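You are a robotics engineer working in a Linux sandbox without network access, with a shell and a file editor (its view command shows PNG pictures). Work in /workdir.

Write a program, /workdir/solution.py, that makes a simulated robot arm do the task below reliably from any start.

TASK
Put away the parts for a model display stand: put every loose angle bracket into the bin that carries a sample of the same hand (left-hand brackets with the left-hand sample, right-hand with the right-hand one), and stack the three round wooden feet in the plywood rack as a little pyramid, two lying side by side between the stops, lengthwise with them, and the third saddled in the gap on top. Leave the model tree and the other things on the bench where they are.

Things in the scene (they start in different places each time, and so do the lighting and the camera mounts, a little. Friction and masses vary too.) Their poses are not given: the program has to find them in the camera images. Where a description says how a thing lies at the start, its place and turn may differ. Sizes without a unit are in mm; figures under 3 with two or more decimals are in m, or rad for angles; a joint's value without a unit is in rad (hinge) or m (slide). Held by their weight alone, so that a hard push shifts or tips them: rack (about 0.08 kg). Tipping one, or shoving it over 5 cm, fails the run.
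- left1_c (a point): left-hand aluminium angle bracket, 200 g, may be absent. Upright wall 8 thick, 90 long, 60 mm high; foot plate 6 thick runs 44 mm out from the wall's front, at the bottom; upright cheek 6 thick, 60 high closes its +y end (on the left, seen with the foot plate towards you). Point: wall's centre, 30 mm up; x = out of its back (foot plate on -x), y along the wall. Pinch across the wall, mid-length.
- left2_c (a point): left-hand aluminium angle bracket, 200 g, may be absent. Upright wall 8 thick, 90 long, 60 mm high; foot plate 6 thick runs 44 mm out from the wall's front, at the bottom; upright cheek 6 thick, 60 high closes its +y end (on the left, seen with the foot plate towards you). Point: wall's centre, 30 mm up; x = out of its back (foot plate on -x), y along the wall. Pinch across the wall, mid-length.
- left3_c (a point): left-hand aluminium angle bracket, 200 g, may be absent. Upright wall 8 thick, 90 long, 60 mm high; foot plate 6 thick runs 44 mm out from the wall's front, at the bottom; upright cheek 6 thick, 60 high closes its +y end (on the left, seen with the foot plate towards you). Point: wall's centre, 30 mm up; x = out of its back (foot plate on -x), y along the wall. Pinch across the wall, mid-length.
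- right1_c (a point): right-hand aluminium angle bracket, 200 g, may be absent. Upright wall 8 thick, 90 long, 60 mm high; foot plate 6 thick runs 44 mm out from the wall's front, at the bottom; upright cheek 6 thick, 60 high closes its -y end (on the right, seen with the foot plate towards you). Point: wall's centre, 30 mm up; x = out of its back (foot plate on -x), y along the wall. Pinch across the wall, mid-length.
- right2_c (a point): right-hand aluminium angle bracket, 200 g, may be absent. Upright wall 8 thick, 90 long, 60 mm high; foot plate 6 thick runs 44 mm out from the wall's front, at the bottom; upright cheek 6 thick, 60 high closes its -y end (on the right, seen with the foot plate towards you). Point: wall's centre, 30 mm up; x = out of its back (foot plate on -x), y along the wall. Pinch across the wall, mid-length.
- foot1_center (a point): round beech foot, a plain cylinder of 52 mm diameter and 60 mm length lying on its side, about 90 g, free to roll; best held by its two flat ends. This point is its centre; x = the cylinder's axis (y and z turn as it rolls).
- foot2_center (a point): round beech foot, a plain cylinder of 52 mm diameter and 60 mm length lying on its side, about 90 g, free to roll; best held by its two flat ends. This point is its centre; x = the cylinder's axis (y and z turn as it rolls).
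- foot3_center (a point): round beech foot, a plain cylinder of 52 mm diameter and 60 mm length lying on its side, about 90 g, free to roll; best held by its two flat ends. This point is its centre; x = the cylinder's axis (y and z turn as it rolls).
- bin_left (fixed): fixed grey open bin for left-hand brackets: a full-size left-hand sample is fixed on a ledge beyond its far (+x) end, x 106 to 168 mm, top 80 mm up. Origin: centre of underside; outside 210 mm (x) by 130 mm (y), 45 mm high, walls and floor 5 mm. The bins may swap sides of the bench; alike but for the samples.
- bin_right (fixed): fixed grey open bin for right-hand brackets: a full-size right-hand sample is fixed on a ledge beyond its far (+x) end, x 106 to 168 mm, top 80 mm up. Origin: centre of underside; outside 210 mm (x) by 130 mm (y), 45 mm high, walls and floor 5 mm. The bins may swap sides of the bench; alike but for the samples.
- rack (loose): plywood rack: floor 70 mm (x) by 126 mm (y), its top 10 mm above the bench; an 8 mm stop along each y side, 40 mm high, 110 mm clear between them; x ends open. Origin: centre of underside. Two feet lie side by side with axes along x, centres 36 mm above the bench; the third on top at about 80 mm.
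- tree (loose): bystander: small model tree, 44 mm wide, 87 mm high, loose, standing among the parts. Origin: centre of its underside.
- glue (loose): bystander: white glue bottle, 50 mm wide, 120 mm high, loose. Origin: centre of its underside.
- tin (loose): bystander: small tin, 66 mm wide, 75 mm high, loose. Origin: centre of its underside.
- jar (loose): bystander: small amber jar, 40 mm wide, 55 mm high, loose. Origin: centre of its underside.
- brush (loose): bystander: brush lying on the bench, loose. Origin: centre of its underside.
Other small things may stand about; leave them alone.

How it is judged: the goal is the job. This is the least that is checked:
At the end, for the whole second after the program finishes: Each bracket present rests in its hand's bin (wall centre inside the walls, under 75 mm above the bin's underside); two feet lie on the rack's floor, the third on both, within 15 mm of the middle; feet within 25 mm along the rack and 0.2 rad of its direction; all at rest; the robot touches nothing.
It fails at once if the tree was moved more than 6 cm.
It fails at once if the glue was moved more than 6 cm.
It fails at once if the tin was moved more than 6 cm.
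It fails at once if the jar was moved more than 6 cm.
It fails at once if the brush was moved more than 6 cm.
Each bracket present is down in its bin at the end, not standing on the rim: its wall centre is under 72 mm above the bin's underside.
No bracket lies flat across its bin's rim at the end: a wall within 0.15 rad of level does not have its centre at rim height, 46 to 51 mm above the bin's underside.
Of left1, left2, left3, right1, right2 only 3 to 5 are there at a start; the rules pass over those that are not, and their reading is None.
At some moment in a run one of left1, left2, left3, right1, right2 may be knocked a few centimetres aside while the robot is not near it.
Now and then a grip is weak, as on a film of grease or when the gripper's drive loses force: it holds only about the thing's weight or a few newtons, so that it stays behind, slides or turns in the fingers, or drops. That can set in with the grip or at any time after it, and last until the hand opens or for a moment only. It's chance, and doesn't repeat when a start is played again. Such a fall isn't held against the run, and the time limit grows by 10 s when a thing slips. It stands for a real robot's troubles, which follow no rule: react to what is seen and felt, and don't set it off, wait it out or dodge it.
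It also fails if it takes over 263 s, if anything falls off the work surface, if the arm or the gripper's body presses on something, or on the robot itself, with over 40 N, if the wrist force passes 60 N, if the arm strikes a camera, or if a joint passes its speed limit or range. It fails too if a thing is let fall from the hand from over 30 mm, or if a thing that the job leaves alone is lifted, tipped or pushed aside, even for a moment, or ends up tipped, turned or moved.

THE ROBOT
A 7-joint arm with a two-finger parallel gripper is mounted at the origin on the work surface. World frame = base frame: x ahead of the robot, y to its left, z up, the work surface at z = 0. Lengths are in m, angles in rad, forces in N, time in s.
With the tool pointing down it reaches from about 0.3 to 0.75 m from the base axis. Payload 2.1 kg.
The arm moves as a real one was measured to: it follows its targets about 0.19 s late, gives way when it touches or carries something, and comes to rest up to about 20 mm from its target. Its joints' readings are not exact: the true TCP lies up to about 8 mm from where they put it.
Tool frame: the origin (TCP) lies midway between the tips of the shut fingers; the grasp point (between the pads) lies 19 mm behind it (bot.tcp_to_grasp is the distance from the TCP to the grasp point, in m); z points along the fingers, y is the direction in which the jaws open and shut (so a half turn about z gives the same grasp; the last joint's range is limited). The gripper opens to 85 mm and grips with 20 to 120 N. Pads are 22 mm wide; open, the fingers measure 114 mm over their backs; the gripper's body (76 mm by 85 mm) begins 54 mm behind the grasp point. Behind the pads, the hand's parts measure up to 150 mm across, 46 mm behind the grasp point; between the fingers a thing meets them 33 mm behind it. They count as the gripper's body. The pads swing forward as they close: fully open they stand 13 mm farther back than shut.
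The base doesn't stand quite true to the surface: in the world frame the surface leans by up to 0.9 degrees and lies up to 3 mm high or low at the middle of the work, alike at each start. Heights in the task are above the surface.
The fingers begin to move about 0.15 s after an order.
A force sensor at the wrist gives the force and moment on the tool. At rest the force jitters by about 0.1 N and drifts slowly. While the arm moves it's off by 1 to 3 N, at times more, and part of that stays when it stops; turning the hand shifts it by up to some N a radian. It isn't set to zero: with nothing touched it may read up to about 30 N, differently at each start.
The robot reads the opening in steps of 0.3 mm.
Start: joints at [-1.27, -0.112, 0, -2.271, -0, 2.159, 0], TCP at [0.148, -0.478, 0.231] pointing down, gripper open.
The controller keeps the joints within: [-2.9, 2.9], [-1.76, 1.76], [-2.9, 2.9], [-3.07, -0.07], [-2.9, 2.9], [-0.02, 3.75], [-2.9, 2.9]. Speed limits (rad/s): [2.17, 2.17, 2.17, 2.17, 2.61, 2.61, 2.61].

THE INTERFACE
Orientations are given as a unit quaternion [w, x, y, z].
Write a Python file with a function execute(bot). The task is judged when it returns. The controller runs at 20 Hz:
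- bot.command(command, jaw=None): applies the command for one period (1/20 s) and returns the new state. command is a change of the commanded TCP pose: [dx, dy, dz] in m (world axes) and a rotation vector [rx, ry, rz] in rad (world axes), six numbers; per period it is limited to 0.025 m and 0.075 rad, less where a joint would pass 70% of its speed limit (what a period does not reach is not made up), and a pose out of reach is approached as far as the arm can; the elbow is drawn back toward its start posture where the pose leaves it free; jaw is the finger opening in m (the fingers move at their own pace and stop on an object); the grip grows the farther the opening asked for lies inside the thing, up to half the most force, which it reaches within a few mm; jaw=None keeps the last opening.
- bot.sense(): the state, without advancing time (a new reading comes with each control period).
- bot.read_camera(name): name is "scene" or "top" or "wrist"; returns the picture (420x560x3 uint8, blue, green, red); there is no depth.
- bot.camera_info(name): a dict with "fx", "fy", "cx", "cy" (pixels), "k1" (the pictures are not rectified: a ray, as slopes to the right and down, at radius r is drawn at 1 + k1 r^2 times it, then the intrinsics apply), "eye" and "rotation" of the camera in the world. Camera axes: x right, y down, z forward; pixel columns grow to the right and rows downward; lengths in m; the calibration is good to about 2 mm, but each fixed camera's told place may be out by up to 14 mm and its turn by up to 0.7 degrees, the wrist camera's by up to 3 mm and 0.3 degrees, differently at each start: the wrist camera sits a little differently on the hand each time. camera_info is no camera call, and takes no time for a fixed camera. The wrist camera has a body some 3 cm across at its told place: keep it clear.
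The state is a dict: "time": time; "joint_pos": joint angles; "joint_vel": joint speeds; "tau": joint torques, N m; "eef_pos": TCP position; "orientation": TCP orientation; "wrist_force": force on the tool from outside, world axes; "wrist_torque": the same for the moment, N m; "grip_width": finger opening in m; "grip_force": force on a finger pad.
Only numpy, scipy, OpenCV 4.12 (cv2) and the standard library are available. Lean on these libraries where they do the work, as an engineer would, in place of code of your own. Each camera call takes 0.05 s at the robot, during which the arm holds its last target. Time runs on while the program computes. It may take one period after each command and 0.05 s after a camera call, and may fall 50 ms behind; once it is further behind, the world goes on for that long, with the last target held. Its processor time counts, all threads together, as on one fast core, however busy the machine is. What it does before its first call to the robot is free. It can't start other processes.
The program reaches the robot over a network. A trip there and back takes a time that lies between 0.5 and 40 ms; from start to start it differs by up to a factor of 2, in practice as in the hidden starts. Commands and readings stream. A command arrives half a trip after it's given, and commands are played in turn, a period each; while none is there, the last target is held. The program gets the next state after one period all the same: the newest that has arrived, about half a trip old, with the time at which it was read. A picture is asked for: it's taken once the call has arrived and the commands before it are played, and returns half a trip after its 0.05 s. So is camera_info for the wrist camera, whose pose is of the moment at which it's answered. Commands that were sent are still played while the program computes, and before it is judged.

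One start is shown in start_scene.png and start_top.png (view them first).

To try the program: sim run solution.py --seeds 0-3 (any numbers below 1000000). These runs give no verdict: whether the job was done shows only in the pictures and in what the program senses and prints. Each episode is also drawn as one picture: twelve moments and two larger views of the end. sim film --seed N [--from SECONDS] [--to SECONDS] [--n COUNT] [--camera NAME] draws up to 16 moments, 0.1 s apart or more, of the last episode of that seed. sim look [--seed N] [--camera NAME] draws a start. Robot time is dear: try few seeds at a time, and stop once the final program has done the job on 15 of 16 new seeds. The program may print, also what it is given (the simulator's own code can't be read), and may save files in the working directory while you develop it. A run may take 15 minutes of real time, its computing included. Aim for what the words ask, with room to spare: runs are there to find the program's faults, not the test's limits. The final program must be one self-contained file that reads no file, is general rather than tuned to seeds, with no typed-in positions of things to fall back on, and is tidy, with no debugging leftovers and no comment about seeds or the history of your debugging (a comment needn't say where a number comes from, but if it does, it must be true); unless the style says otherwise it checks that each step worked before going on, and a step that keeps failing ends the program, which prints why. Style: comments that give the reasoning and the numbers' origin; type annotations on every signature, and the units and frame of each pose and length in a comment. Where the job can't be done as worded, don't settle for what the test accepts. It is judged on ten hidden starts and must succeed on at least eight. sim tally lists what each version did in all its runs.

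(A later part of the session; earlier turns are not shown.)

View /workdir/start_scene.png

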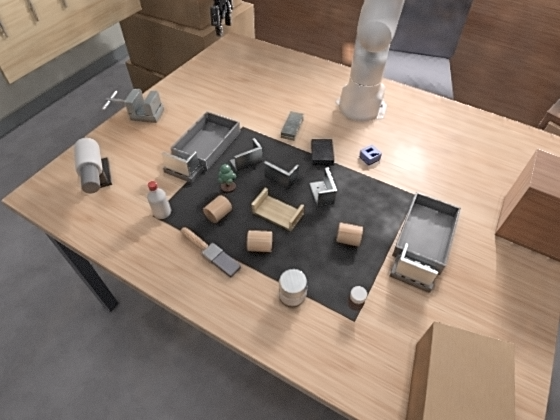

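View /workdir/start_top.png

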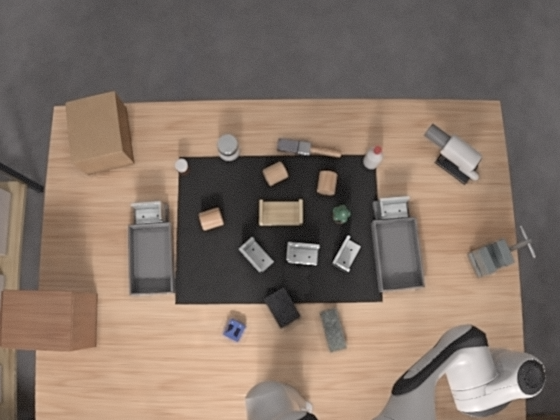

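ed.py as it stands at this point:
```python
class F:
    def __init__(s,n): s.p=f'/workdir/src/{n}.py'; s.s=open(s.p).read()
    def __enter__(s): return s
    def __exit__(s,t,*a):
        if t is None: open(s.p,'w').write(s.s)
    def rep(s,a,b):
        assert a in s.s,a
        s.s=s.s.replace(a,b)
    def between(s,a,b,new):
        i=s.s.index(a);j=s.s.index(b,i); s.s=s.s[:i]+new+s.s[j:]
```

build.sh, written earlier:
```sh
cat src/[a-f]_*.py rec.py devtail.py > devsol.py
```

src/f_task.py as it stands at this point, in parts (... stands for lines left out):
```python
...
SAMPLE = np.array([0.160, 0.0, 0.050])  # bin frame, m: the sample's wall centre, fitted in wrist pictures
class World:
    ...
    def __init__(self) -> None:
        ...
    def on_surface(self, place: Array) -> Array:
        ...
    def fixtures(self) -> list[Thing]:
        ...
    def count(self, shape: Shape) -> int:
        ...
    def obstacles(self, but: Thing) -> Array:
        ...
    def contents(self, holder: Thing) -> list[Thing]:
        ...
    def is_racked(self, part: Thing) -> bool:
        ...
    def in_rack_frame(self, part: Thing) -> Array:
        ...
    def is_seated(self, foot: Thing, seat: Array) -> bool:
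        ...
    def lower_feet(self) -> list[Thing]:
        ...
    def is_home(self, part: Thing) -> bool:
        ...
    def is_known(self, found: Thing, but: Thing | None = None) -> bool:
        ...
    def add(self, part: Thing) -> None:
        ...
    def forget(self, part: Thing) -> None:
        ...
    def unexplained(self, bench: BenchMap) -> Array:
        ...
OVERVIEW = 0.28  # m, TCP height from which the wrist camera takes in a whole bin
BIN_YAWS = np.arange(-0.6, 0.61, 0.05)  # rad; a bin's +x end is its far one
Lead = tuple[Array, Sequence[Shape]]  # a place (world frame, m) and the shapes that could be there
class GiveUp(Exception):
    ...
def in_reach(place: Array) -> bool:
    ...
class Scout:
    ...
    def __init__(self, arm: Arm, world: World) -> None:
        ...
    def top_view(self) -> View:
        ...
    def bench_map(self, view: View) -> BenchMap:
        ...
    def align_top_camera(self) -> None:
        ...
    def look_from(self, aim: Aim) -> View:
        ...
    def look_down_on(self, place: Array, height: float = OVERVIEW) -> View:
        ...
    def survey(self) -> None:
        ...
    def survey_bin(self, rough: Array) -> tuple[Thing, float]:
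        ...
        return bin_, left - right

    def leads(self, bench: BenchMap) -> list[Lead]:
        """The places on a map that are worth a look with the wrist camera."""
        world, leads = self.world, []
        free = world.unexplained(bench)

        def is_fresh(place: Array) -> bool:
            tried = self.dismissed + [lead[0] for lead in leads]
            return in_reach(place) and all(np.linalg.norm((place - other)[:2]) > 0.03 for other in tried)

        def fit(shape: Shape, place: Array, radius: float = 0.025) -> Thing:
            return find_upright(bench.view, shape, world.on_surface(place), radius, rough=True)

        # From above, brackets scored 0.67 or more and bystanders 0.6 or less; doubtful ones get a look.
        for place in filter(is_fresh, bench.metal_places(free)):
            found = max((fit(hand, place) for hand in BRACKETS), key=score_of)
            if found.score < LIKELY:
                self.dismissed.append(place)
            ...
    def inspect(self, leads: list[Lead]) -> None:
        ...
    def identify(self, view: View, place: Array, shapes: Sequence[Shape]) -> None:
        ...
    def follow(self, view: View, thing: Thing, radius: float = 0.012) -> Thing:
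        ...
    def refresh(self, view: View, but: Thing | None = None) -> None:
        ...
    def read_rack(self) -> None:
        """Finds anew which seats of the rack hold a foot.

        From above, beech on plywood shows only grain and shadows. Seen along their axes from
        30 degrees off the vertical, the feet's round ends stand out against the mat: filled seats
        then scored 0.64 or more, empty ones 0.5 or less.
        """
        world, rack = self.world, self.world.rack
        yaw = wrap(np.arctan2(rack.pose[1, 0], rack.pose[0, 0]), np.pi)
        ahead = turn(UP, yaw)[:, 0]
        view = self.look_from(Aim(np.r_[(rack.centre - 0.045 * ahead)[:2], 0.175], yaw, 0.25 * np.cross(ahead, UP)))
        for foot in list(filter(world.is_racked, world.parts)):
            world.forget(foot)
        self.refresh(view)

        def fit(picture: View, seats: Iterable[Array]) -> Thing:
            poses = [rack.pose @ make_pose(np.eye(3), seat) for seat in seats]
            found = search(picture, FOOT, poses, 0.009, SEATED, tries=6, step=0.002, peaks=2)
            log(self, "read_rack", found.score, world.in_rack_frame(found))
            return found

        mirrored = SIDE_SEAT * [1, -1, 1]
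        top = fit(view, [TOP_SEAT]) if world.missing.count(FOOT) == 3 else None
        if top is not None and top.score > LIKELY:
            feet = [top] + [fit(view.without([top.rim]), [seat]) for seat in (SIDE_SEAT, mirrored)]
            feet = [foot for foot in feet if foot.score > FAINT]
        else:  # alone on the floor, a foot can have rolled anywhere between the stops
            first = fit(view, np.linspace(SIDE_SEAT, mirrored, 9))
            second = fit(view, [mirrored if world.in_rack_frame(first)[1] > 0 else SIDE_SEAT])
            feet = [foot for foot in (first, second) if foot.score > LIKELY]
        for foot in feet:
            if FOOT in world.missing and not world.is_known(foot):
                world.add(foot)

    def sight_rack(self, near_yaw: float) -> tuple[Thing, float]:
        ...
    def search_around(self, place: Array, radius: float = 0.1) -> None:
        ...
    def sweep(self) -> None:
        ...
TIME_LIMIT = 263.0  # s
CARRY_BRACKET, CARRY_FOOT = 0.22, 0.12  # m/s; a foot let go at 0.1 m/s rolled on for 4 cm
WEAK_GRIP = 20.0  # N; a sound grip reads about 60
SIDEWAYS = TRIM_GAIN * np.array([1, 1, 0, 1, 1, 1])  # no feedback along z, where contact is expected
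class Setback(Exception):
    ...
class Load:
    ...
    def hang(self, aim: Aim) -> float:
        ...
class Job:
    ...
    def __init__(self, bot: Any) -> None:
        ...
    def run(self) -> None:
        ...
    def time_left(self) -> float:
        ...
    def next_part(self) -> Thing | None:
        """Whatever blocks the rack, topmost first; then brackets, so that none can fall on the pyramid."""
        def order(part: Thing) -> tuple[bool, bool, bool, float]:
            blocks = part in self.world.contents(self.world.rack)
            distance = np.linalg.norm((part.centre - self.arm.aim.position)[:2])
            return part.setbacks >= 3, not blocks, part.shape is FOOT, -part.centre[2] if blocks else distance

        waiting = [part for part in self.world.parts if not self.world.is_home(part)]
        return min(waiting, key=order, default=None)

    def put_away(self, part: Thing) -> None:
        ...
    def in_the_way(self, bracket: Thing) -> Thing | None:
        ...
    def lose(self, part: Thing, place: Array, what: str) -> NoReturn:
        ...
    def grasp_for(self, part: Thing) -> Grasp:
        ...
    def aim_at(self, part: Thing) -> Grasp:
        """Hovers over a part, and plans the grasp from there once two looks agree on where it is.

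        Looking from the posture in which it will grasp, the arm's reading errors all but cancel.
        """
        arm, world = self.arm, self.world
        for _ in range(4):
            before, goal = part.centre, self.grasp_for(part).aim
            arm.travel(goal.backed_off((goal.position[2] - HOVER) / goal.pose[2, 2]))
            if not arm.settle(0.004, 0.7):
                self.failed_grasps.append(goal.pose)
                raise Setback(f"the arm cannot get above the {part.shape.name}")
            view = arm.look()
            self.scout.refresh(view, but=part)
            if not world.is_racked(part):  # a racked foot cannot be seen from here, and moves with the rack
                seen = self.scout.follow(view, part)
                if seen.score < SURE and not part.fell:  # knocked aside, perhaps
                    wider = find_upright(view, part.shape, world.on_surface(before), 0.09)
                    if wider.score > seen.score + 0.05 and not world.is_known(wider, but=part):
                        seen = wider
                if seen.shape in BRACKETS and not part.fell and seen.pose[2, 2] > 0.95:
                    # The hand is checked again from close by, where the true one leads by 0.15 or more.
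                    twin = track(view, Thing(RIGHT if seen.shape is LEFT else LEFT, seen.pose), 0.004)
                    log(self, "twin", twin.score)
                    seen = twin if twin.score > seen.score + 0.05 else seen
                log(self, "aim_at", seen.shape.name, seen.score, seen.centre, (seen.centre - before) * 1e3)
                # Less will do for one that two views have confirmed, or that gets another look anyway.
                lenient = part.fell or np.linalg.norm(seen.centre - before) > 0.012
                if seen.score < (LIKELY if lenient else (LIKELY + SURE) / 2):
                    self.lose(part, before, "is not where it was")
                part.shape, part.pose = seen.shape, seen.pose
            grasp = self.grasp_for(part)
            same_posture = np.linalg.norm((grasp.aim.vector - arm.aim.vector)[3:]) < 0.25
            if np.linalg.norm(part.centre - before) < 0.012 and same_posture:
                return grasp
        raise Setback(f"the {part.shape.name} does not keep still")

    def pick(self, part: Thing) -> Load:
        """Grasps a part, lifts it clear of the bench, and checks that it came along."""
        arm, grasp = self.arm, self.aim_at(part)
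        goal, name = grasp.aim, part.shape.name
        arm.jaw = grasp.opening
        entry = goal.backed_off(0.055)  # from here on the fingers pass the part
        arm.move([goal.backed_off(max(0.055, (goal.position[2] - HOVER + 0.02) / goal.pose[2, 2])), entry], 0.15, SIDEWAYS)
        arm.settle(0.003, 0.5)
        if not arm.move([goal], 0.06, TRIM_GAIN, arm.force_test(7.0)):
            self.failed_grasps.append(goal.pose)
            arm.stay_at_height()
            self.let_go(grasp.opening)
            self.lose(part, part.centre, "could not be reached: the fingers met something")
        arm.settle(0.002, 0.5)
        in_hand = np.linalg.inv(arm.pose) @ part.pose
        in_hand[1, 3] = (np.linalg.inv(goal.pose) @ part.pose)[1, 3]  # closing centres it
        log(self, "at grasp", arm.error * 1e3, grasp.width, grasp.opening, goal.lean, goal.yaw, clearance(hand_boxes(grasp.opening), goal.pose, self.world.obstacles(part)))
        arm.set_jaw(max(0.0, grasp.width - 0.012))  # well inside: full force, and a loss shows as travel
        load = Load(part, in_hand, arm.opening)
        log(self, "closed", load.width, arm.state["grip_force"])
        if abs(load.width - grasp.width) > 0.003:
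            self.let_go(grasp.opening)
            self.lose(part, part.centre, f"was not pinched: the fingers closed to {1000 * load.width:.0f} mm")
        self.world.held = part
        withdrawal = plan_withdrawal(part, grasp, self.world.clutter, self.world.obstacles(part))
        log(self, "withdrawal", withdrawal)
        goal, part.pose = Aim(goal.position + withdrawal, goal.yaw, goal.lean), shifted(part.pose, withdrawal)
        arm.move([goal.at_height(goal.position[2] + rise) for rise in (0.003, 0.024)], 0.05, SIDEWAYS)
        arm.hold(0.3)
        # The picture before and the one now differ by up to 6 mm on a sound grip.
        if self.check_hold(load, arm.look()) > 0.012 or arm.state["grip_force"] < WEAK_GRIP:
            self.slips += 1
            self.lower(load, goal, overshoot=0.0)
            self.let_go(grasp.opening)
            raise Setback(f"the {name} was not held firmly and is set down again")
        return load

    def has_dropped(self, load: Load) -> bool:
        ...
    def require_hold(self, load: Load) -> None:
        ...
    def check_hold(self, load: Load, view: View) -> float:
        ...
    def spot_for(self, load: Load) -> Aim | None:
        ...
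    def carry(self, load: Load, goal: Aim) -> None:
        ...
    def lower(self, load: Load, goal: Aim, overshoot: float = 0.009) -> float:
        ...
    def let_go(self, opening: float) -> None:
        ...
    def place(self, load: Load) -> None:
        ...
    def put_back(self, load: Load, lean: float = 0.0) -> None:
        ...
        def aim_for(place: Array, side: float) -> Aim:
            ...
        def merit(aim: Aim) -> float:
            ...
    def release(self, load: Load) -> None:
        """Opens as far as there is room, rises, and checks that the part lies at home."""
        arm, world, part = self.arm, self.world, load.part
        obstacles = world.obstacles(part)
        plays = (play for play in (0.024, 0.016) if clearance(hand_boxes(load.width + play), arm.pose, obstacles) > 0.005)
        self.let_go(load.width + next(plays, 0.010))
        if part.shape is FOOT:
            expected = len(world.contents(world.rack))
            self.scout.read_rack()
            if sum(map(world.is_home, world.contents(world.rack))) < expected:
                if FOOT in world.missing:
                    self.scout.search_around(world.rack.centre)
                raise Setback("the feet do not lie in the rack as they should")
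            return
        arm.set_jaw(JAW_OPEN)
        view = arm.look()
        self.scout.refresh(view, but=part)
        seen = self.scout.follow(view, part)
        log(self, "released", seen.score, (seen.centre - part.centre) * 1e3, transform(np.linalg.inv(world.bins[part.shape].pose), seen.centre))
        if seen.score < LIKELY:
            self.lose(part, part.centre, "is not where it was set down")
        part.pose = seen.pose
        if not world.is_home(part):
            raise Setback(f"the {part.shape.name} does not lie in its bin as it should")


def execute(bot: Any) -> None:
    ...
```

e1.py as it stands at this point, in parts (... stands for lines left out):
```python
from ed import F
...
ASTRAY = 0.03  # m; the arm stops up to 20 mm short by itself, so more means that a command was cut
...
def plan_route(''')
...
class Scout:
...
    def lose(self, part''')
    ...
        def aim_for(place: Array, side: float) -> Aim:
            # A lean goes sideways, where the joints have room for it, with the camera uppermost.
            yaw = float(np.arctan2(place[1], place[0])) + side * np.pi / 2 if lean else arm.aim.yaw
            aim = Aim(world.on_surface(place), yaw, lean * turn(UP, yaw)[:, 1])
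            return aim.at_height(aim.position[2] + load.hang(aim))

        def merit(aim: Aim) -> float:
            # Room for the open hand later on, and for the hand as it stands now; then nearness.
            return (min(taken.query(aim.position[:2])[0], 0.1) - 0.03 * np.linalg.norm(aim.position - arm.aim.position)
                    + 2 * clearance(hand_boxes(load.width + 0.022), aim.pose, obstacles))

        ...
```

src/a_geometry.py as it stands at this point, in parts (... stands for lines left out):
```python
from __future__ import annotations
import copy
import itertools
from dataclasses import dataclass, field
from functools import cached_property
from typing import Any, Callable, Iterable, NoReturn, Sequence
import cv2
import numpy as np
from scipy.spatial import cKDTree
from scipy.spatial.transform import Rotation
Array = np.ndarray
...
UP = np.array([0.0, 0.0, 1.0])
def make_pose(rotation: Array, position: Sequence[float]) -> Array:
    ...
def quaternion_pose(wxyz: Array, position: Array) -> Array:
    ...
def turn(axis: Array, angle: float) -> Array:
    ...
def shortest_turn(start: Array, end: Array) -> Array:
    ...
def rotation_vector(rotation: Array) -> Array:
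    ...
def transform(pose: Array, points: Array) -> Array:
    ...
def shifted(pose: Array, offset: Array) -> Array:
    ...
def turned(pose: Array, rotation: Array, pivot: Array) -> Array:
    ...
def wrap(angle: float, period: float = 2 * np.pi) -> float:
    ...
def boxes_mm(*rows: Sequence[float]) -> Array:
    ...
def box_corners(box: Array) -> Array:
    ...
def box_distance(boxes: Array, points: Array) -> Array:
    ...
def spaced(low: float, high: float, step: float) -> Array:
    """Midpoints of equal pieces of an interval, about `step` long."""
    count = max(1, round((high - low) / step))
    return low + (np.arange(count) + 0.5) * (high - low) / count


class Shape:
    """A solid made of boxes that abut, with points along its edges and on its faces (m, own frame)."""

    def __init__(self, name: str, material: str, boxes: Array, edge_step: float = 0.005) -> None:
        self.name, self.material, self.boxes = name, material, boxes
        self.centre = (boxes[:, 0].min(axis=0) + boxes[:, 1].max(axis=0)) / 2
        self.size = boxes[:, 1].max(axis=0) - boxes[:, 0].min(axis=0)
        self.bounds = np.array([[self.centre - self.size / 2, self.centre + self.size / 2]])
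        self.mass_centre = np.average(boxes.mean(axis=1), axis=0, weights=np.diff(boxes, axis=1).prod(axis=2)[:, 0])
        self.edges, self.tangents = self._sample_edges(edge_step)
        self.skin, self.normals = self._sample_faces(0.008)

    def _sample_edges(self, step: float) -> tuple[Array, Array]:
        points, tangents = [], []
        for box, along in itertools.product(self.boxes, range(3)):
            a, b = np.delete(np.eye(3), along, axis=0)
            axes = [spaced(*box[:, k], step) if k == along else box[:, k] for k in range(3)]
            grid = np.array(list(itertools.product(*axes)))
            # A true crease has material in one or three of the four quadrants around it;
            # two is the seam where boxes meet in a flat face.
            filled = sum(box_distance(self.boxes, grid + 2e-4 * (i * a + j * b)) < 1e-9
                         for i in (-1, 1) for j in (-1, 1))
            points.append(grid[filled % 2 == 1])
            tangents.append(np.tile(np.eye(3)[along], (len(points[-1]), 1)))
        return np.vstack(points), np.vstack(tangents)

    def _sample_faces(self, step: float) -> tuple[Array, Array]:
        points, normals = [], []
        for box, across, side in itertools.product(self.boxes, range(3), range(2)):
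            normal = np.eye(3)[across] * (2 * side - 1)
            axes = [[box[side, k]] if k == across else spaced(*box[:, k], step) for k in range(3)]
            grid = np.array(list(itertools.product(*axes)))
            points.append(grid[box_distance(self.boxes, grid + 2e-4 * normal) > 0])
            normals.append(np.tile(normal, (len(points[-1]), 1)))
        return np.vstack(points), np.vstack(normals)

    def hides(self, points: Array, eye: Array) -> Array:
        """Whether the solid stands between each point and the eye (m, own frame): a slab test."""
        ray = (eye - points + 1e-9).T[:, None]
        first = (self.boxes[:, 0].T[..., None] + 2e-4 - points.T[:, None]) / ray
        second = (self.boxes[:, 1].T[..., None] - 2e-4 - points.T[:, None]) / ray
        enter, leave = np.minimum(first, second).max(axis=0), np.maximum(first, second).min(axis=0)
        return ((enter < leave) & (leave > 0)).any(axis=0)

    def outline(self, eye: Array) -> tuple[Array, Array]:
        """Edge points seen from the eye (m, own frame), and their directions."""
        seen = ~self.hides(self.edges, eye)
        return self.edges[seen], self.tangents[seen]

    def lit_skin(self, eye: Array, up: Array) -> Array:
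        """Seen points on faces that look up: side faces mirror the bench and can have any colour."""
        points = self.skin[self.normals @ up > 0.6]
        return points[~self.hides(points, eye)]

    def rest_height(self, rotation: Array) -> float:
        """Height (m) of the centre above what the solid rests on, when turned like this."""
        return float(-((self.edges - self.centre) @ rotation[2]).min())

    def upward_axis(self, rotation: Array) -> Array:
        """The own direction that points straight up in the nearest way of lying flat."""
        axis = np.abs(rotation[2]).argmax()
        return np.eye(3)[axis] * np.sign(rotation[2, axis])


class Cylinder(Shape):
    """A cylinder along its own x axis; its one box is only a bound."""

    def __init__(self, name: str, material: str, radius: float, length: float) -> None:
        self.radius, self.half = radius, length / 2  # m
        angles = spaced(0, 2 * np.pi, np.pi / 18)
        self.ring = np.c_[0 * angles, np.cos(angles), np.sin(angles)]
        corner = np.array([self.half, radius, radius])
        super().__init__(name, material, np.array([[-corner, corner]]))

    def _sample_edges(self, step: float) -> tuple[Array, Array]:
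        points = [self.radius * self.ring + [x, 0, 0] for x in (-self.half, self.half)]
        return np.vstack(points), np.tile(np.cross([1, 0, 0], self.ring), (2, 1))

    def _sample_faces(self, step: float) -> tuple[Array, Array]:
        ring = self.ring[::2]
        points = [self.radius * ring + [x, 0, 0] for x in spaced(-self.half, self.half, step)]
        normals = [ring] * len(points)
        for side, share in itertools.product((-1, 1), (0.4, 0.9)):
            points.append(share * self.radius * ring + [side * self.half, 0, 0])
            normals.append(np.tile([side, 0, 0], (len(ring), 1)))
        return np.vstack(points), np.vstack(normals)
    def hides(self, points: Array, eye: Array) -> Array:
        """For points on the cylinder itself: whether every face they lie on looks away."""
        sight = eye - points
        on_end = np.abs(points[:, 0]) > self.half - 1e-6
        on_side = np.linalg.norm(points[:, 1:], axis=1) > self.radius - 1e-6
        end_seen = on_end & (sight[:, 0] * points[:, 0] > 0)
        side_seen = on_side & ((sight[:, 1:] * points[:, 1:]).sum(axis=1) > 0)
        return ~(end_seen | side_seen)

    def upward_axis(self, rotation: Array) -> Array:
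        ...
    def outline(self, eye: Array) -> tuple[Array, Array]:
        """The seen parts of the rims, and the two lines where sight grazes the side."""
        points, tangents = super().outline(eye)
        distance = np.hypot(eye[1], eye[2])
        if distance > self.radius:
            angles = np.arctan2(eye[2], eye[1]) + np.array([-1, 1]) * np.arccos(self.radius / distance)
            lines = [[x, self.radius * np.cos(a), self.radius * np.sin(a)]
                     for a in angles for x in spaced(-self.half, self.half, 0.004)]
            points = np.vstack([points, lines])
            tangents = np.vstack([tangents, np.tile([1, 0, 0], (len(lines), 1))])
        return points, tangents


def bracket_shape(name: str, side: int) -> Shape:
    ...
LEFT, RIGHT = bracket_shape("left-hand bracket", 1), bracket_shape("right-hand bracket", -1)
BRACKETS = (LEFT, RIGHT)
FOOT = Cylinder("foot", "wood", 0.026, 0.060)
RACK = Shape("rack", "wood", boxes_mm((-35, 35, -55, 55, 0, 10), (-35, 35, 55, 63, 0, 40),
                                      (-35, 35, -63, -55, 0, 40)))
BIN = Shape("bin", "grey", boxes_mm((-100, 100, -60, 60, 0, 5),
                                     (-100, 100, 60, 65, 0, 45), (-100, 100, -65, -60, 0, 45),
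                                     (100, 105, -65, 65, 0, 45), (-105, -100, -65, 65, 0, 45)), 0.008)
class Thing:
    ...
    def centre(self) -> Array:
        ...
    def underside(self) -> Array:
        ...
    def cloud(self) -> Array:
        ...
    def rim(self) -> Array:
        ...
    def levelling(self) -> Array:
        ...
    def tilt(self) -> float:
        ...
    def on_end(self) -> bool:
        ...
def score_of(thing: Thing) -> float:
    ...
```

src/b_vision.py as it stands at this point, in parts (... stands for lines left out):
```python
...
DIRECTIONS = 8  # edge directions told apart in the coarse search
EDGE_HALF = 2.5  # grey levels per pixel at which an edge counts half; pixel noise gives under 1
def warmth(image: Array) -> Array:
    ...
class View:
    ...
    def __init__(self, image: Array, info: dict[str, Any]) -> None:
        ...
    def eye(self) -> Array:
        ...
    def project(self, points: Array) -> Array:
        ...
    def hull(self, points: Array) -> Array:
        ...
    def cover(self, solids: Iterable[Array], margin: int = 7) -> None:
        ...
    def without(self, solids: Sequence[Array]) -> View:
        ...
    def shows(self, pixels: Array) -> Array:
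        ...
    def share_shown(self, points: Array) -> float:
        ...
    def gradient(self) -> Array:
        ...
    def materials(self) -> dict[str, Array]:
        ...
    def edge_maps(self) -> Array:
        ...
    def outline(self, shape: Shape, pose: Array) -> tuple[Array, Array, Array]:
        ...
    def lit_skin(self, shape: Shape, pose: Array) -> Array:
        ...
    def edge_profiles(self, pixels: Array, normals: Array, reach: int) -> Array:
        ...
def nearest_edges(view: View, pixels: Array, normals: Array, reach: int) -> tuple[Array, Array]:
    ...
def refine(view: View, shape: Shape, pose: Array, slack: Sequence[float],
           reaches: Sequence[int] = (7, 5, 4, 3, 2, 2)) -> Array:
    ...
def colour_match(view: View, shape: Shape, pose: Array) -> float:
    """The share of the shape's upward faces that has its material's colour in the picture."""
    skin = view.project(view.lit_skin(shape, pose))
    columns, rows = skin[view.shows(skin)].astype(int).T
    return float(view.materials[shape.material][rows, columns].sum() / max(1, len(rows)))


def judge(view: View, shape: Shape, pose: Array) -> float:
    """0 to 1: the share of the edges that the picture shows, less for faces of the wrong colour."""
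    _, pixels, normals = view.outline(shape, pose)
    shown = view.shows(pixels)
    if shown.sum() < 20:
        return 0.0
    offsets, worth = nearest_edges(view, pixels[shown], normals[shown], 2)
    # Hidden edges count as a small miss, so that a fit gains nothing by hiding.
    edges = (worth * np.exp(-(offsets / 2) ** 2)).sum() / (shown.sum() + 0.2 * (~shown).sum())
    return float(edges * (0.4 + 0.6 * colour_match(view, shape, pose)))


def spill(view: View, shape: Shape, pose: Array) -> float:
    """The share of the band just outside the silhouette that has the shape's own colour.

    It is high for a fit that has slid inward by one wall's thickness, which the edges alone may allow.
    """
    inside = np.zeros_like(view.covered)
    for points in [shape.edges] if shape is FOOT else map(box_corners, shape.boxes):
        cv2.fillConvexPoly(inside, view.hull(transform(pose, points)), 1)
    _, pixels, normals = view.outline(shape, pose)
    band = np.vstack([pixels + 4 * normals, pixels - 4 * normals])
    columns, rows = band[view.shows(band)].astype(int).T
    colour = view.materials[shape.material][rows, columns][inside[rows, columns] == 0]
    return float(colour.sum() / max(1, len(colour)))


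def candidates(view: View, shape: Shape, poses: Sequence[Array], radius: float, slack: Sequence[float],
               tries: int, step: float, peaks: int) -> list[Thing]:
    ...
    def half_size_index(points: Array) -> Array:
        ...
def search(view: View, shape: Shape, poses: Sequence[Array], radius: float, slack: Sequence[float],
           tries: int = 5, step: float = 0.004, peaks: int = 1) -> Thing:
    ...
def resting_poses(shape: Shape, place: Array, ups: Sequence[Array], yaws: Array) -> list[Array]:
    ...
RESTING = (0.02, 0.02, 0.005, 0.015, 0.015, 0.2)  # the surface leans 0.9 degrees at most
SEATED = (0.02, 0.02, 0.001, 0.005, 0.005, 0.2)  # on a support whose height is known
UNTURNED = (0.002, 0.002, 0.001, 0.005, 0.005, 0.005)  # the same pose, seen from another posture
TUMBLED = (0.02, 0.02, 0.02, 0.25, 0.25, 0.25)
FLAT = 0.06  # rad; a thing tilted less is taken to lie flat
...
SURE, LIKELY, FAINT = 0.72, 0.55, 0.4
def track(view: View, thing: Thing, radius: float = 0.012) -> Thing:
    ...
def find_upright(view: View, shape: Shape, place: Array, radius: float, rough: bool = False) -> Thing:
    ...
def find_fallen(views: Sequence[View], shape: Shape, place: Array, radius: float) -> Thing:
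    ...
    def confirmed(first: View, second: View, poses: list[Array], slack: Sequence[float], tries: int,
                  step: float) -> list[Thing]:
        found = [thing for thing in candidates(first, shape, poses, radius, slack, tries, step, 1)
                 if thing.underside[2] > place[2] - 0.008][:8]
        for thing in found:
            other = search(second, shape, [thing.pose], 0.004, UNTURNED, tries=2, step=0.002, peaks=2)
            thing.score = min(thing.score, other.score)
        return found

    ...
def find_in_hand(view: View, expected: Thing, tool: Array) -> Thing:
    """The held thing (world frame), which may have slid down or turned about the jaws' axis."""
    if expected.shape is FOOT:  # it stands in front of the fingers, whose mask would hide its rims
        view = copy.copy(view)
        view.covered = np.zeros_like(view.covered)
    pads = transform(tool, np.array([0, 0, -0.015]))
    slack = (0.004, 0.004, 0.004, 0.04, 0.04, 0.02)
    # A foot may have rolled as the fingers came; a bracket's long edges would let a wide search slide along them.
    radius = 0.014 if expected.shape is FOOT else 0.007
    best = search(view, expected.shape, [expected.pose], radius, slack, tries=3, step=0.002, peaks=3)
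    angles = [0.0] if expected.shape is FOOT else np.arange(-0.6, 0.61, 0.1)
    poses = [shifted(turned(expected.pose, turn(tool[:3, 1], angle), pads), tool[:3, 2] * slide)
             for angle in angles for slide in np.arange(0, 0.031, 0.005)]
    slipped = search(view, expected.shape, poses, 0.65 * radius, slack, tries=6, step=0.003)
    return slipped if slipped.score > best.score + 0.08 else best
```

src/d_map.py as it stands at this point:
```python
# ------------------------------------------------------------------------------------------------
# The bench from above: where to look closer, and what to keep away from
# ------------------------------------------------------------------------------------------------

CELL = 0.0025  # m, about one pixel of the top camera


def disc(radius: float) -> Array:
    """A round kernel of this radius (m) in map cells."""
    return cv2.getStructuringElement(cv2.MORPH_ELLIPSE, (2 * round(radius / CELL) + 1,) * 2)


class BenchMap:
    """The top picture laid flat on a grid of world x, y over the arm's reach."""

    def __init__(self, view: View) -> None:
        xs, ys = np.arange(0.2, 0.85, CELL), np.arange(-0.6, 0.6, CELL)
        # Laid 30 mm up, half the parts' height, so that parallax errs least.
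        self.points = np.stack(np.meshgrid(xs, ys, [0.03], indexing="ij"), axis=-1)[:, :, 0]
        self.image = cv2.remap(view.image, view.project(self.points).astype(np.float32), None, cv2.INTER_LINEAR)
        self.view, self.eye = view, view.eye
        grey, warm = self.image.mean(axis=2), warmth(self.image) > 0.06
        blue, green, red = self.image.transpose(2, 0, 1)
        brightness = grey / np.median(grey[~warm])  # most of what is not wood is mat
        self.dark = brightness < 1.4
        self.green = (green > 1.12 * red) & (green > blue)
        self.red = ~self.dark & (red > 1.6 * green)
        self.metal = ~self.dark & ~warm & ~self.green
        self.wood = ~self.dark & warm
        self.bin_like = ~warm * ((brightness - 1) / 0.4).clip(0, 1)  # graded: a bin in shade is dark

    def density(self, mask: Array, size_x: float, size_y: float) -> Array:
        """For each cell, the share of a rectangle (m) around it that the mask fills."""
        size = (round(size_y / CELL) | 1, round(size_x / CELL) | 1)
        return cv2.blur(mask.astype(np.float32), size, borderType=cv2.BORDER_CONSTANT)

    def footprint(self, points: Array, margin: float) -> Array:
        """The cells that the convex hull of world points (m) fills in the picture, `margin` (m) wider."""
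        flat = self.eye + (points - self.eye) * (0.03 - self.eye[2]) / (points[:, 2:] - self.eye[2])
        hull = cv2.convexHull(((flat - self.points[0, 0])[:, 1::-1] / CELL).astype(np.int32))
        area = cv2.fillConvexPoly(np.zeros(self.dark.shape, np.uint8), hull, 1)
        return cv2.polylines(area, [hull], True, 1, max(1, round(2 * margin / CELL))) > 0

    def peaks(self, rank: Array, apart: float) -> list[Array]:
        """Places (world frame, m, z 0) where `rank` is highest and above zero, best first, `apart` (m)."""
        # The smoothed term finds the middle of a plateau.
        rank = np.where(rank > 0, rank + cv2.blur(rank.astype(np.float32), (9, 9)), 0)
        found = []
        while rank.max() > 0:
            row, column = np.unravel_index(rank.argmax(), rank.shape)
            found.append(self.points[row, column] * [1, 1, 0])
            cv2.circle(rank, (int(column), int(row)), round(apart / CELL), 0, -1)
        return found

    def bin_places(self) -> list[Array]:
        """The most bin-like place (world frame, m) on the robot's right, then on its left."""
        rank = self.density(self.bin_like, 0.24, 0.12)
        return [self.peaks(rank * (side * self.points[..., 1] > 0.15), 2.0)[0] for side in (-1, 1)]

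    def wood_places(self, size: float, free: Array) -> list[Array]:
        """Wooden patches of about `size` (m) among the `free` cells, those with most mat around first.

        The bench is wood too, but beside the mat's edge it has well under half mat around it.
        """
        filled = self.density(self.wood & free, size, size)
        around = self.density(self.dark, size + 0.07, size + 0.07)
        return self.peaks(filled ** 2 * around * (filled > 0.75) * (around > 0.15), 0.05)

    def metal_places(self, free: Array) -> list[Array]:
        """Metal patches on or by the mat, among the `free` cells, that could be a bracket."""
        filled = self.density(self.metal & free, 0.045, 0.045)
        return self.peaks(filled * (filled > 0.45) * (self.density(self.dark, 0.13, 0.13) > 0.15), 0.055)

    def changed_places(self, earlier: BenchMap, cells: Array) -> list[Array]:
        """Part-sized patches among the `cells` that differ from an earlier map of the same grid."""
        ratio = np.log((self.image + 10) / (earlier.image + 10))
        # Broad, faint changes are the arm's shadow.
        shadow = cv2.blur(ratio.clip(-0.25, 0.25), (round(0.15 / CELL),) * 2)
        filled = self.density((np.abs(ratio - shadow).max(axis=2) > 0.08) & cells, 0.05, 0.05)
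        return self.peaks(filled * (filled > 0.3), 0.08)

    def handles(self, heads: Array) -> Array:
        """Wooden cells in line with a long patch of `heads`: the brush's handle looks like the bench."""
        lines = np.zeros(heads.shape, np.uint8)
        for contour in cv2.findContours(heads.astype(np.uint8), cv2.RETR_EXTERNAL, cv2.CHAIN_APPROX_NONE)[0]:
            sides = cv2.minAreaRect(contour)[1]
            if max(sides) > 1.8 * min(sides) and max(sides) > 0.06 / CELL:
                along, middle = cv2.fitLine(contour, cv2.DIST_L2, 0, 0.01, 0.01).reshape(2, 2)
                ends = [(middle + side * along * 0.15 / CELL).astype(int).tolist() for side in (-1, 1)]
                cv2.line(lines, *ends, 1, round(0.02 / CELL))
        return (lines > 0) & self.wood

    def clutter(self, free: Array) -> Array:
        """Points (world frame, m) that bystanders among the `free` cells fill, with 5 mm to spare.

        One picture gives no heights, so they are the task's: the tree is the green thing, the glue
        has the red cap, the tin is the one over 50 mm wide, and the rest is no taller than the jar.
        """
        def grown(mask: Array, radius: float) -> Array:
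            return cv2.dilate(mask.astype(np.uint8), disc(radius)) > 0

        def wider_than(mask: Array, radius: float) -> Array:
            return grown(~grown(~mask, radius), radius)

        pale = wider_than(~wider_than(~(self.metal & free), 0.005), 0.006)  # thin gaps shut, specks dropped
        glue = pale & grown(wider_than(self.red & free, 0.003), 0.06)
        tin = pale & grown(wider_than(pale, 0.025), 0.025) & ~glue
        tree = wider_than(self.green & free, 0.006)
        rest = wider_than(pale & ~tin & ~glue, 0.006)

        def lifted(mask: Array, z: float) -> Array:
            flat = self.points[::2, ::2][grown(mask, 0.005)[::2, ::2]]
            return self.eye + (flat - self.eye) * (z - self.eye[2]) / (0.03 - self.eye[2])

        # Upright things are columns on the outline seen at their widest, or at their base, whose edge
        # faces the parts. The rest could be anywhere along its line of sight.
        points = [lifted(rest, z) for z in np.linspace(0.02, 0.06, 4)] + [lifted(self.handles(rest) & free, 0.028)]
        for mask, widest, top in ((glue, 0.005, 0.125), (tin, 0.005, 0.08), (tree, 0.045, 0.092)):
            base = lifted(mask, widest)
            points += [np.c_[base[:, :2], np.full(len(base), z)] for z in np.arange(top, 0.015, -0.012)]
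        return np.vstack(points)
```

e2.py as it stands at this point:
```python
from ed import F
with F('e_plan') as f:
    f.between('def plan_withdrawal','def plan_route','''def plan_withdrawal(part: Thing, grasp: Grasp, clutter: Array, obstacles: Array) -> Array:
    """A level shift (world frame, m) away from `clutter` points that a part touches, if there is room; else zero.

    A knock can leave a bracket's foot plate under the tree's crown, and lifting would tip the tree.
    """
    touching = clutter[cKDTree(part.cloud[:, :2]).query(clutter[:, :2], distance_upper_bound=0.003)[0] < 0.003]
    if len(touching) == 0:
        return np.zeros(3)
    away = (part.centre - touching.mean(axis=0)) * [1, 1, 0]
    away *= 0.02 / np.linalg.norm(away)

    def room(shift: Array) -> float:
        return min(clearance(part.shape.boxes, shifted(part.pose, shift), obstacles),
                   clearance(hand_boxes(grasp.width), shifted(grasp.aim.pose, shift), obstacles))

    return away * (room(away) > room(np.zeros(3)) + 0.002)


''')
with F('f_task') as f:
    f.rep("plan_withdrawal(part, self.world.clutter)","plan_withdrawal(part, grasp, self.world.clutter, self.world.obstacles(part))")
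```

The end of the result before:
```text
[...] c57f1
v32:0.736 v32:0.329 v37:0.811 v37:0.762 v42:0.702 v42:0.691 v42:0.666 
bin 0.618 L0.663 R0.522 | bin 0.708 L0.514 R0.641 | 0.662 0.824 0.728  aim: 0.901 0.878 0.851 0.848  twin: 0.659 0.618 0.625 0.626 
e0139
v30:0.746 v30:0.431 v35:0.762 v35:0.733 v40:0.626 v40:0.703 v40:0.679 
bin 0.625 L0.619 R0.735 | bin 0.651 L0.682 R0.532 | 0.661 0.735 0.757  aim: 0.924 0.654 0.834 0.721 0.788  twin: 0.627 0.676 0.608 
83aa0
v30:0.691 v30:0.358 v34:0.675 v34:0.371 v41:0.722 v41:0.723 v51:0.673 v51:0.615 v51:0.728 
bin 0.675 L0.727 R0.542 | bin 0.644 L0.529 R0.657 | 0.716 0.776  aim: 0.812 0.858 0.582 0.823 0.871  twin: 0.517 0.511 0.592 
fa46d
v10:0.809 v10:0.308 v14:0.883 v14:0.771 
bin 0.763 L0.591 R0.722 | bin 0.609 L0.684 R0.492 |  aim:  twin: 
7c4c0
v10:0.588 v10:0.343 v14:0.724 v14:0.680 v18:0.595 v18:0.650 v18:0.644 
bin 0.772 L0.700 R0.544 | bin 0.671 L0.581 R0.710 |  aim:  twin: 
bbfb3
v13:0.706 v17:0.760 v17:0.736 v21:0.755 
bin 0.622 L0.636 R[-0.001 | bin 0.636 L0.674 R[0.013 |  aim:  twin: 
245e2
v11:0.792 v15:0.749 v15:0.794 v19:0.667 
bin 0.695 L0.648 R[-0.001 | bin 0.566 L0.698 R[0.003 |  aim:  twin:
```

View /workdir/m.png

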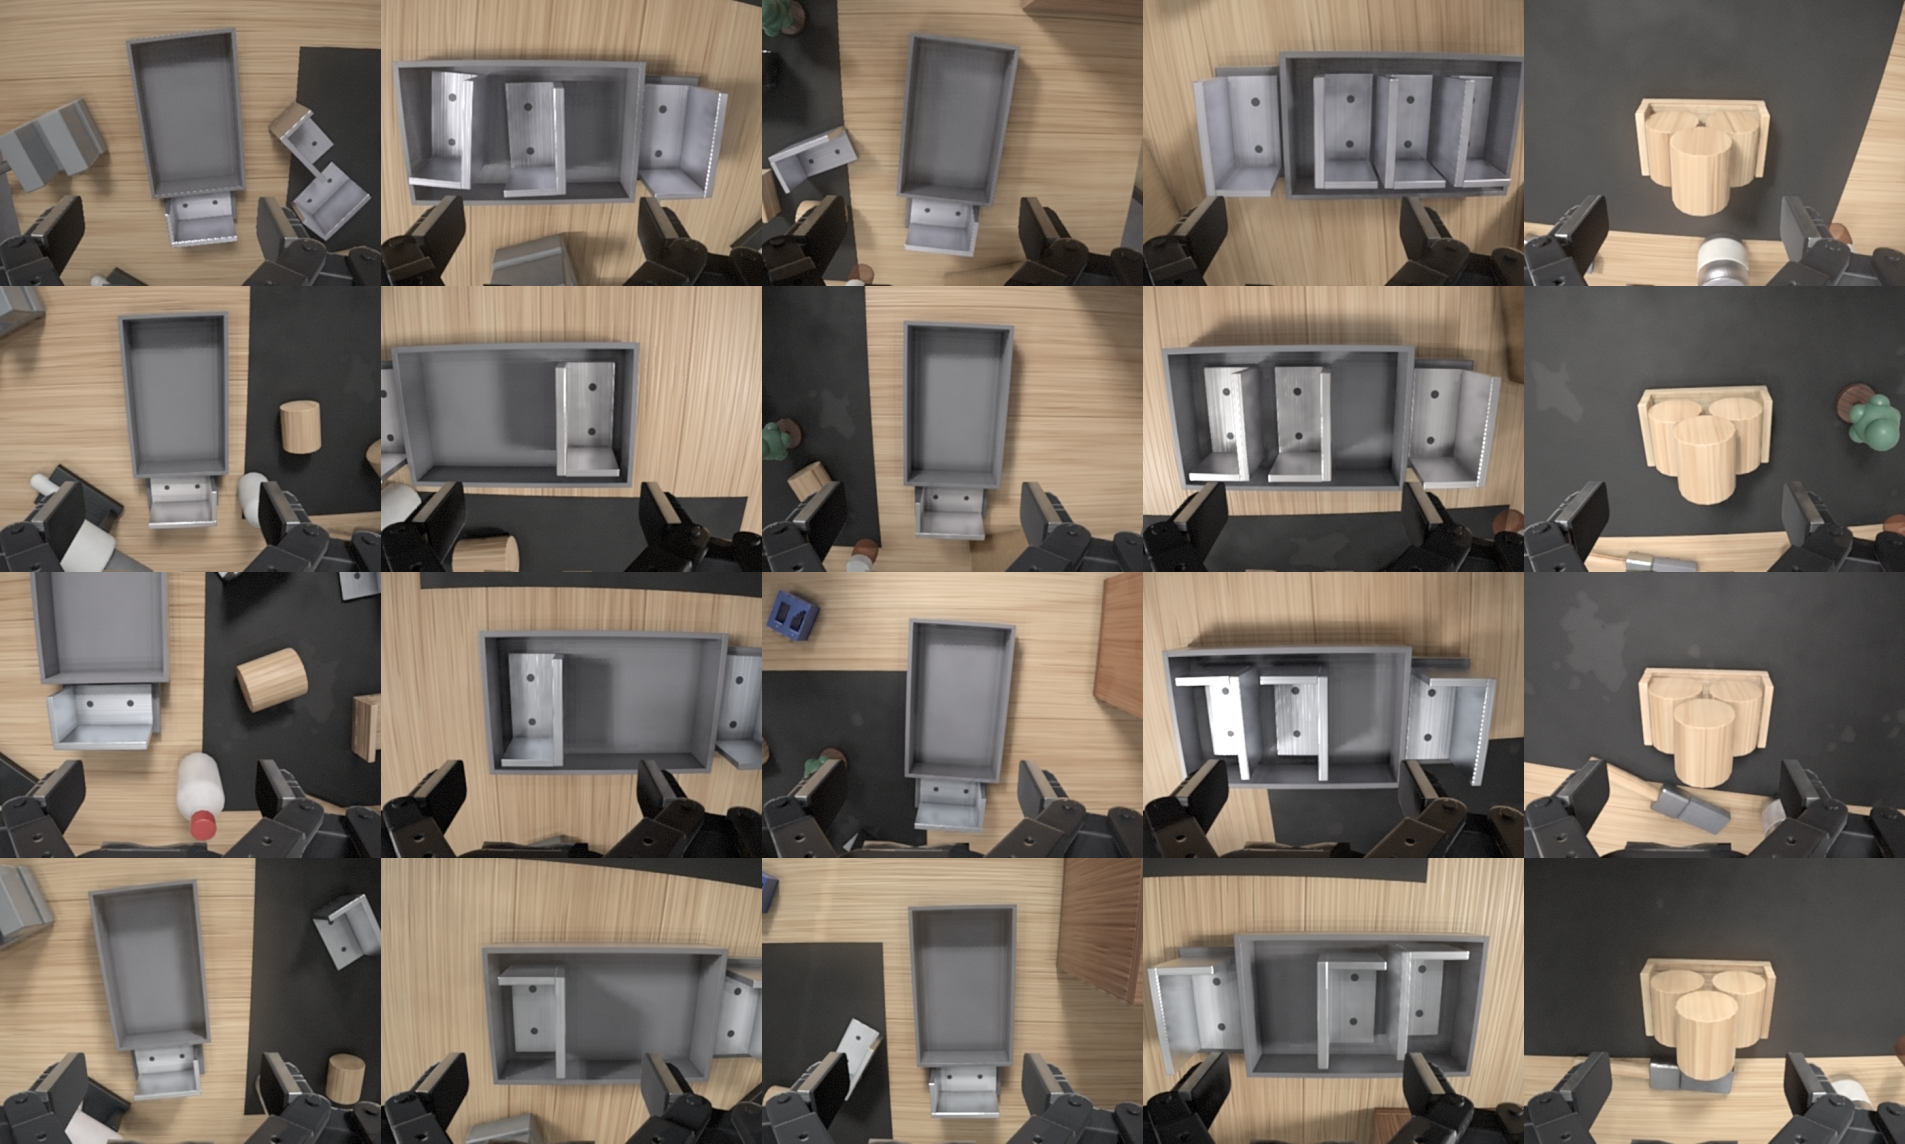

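```bash
cd /workdir && cat > e3.py <<'EOF'
from ed import F
with F('f_task') as f:
    f.rep("then scored 0.64 or more, empty ones 0.5 or less.","then scored 0.58 or more, empty ones 0.5 or less.")
    f.rep("        mirrored = SIDE_SEAT * [1, -1, 1]\n","        mirrored, filled = SIDE_SEAT * [1, -1, 1], 0.52\n")
    f.rep("if top is not None and top.score > LIKELY:","if top is not None and top.score > filled:")
    f.rep("for foot in (first, second) if foot.score > LIKELY]","for foot in (first, second) if foot.score > filled]")
    f.rep("leads by 0.15 or more","led by 0.12 or more")
    f.rep('''        arm.move([goal.backed_off(max(0.055, (goal.position[2] - HOVER + 0.02) / goal.pose[2, 2])), entry], 0.15, SIDEWAYS)
''','''        above = goal.backed_off(max(0.055, (goal.position[2] - HOVER + 0.02) / goal.pose[2, 2]))
        arm.move([above, entry], 0.15, SIDEWAYS)
''')
    f.rep('''        plays = (play for play in (0.024, 0.016) if clearance(hand_boxes(load.width + play), arm.pose, obstacles) > 0.005)
''','''        plays = (play for play in (0.024, 0.016)
                 if clearance(hand_boxes(load.width + play), arm.pose, obstacles) > 0.005)
''')
    f.rep('''            # A lean goes sideways, where the joints have room for it, with the camera uppermost.
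''','''            """Sets it on a place (world frame, m); a lean goes to a `side`, where the joints have room, camera up."""
''')
    f.rep('''            # Room for the open hand later on, and for the hand as it stands now; then nearness.
''','''            """Room (m) for the open hand later on, and for the hand as it stands now; then nearness."""
''')
    f.rep('''        def is_fresh(place: Array) -> bool:
''','''        def is_fresh(place: Array) -> bool:
            """Whether a place (world frame, m) is in reach and not yet thought of."""
''')
    f.rep('''        def fit(shape: Shape, place: Array, radius: float = 0.025) -> Thing:
''','''        def fit(shape: Shape, place: Array, radius: float = 0.025) -> Thing:
            """The shape in the top picture, within `radius` (m) of a place (world frame, m)."""
''')
    f.rep('''        def fit(picture: View, seats: Iterable[Array]) -> Thing:
            poses = [rack.pose @ make_pose(np.eye(3), seat) for seat in seats]
            found = search(picture, FOOT, poses, 0.009, SEATED, tries=6, step=0.002, peaks=2)
            log(self, "read_rack", found.score, world.in_rack_frame(found))
            return found
''','''        def fit(picture: View, seats: Iterable[Array]) -> Thing:
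            """The foot that fits best at any of the seats (rack frame, m)."""
            poses = [rack.pose @ make_pose(np.eye(3), seat) for seat in seats]
            found = search(picture, FOOT, poses, 0.009, SEATED, tries=6, step=0.002, peaks=2)
            log(self, "read_rack", found.score, world.in_rack_frame(found))
            return found
''')
    f.rep('''        def order(part: Thing) -> tuple[bool, bool, bool, float]:
''','''        def order(part: Thing) -> tuple[bool, bool, bool, float]:
            """Sort key; a part that has failed three times waits until the others have made room."""
''')
with F('a_geometry') as f:
    f.rep('''    def _sample_edges(self, step: float) -> tuple[Array, Array]:
        points, tangents''','''    def _sample_edges(self, step: float) -> tuple[Array, Array]:
        """Points `step` apart along the creases (m, own frame), and the creases' directions."""
        points, tangents''')
    f.rep('''    def _sample_faces(self, step: float) -> tuple[Array, Array]:
        points, normals''','''    def _sample_faces(self, step: float) -> tuple[Array, Array]:
        """Points `step` apart on the outer faces (m, own frame), and the faces' normals."""
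        points, normals''')
    f.rep('''    def _sample_edges(self, step: float) -> tuple[Array, Array]:
        points = [self''','''    def _sample_edges(self, step: float) -> tuple[Array, Array]:
        """Points on the two rims (m, own frame), 10 degrees apart whatever the `step`, and their tangents."""
        points = [self''')
    f.rep('''    def _sample_faces(self, step: float) -> tuple[Array, Array]:
        ring =''','''    def _sample_faces(self, step: float) -> tuple[Array, Array]:
        """Points on the side, in rings `step` apart, and on the ends (m, own frame), with their normals."""
        ring =''')
    f.rep('''"""A cylinder along its own x axis; its one box is only a bound."""''','''"""A cylinder of a radius and length (m) along its own x axis; its one box is only a bound."""''')
    f.rep('''"""For points on the cylinder itself: whether''','''"""For points on the cylinder itself (m, own frame, as the eye): whether''')
    f.rep('''"""The seen parts of the rims, and the two lines where sight grazes the side."""''','''"""The seen parts of the rims, and the two lines where sight grazes the side (m, own frame)."""''')
with F('b_vision') as f:
    f.rep('''                  step: float) -> list[Thing]:
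''','''                  step: float) -> list[Thing]:
        """Candidates in the first view that are not sunk in the bench, scored in both; `step` in m."""
''')
    f.rep('''"""The share of the shape's upward faces that has its material's colour in the picture."""''','''"""The share of the shape's upward faces that has its material's colour, at a pose (world frame, m)."""''')
    f.rep('''"""0 to 1: the share of the edges that the picture shows, less for faces of the wrong colour."""''','''"""0 to 1 for a pose (world frame, m): the share of the edges seen, less for faces of the wrong colour."""''')
    f.rep('''    """The share of the band just outside the silhouette that has the shape's own colour.
''','''    """The share of the band just outside the silhouette, at a pose (world frame, m), in the shape's own colour.
''')
    f.rep('''"""The held thing (world frame), which may have slid down or turned about the jaws' axis."""''','''"""The thing held at a tool pose (both world frame, m); it may have slid down or turned about the jaws' axis."""''')
with F('d_map') as f:
    f.rep('''        def grown(mask: Array, radius: float) -> Array:
''','''        def grown(mask: Array, radius: float) -> Array:
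            """The mask widened by `radius` (m)."""
''')
    f.rep('''        def wider_than(mask: Array, radius: float) -> Array:
''','''        def wider_than(mask: Array, radius: float) -> Array:
            """The parts of the mask that a disc of `radius` (m) fits into."""
''')
    f.rep('''        def lifted(mask: Array, z: float) -> Array:
''','''        def lifted(mask: Array, z: float) -> Array:
            """Where the lines of sight through the mask pass the height `z` (world frame, m)."""
''')
with F('e_plan') as f:
    f.rep('''    def room(shift: Array) -> float:
''','''    def room(shift: Array) -> float:
        """The least gap (m) from the part or the hand to the obstacle points, after a shift (m)."""
''')
EOF
python e3.py
cat > head.txt <<'EOF'
"""Puts the angle brackets into the bins of their hand, and stacks the three round feet in the rack.

The top camera says where to look and where the bystanders stand, but its calibration is too rough
to grasp by. Each thing is therefore measured by fitting its known edges to a wrist picture, taken
from the posture in which the arm will then act, so that the arm's reading errors mostly cancel.
A bin's hand is that of the bracket model that fits its sample better.

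Each part is looked at again just before it is grasped, checked in the hand after a short lift,
carried low, lowered until the wrist feels it touch, and looked at once more where it lies. A part
that was knocked aside or has slipped is searched for and picked anew. If six attempts in a row
fail, or a part cannot be found, the program stops and prints why.

Conventions: lengths in m, angles in rad, forces in N, times in s. A pose is a 4x4 matrix, in the
world (base) frame unless a comment names another. Sizes of things come from the task's description.
"""
EOF
cat > make_final.sh <<'EOF'
(cat head.txt; cat src/[a-f]_*.py) | grep -v '^ *log(self' | python -c "
import sys
s=sys.stdin.read()
s=s.replace('''            found = search(picture, FOOT, poses, 0.009, SEATED, tries=6, step=0.002, peaks=2)
            return found
''','''            return search(picture, FOOT, poses, 0.009, SEATED, tries=6, step=0.002, peaks=2)
''')
sys.stdout.write(s.rstrip()+'\n')" > solution.py
EOF
sh make_final.sh; sh build.sh
cat > lint.py <<'EOF'
import ast,re
s=open('solution.py').read(); t=ast.parse(s)
for i,l in enumerate(s.split('\n'),1):
    if len(l)>120: print('long',i,len(l))
    if re.search(r'seed|debug|log\(self|TODO',l): print('word',i,l)
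names=[n.id for n in ast.walk(t) if isinstance(n,ast.Name) and isinstance(n.ctx,ast.Load)]+[n.attr for n in ast.walk(t) if isinstance(n,ast.Attribute) and isinstance(n.ctx,ast.Load)]
for n in ast.walk(t):
    if isinstance(n,ast.FunctionDef):
        if n.returns is None or any(a.annotation is None and a.arg!='self' for a in n.args.args): print('annot',n.name)
        if not ast.get_docstring(n) and n.name!='__init__': print('nodoc',n.name)
        if n.name not in names and n.name not in('__init__','execute'): print('unused fn',n.name)
        loads={m.id for m in ast.walk(n) if isinstance(m,ast.Name) and isinstance(m.ctx,ast.Load)}
        for m in ast.walk(n):
            if isinstance(m,ast.Name) and isinstance(m.ctx,ast.Store) and m.id not in loads and m.id!='_': print('unused var',n.name,m.id)
        for a in n.args.args:
            if a.arg not in loads and a.arg!='self': print('unused arg',n.name,a.arg)
    if isinstance(n,(ast.Import,ast.ImportFrom)):
        for a in n.names:
            if (a.asname or a.name) not in names: print('unused import',a.name)
    if isinstance(n,ast.Attribute) and isinstance(n.ctx,ast.Store) and n.attr not in names: print('unused attr',n.attr)
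for n in t.body:
    if isinstance(n,ast.Assign):
        for m in ast.walk(n):
            if isinstance(m,ast.Name) and isinstance(m.ctx,ast.Store) and m.id not in names: print('unused const',m.id)
EOF
python lint.py; python -c "import solution"; wc -l solution.py; python -c "
import pickle
d=pickle.load(open('ex0.pkl','rb'))
V=d['views'] if isinstance(d,dict) and 'views' in d else None
print({v[0]:v[2]['eye'] for v in V} if V else type(d))"
```

```text
unused import annotations
unused arg _sample_edges step
1927 solution.py
Traceback (most recent call last):
  File "<string>", line 3, in <module>
    d=pickle.load(open('ex0.pkl','rb'))
                  ~~~~^^^^^^^^^^^^^^^^
FileNotFoundError: [Errno 2] No such file or directory: 'ex0.pkl'
```

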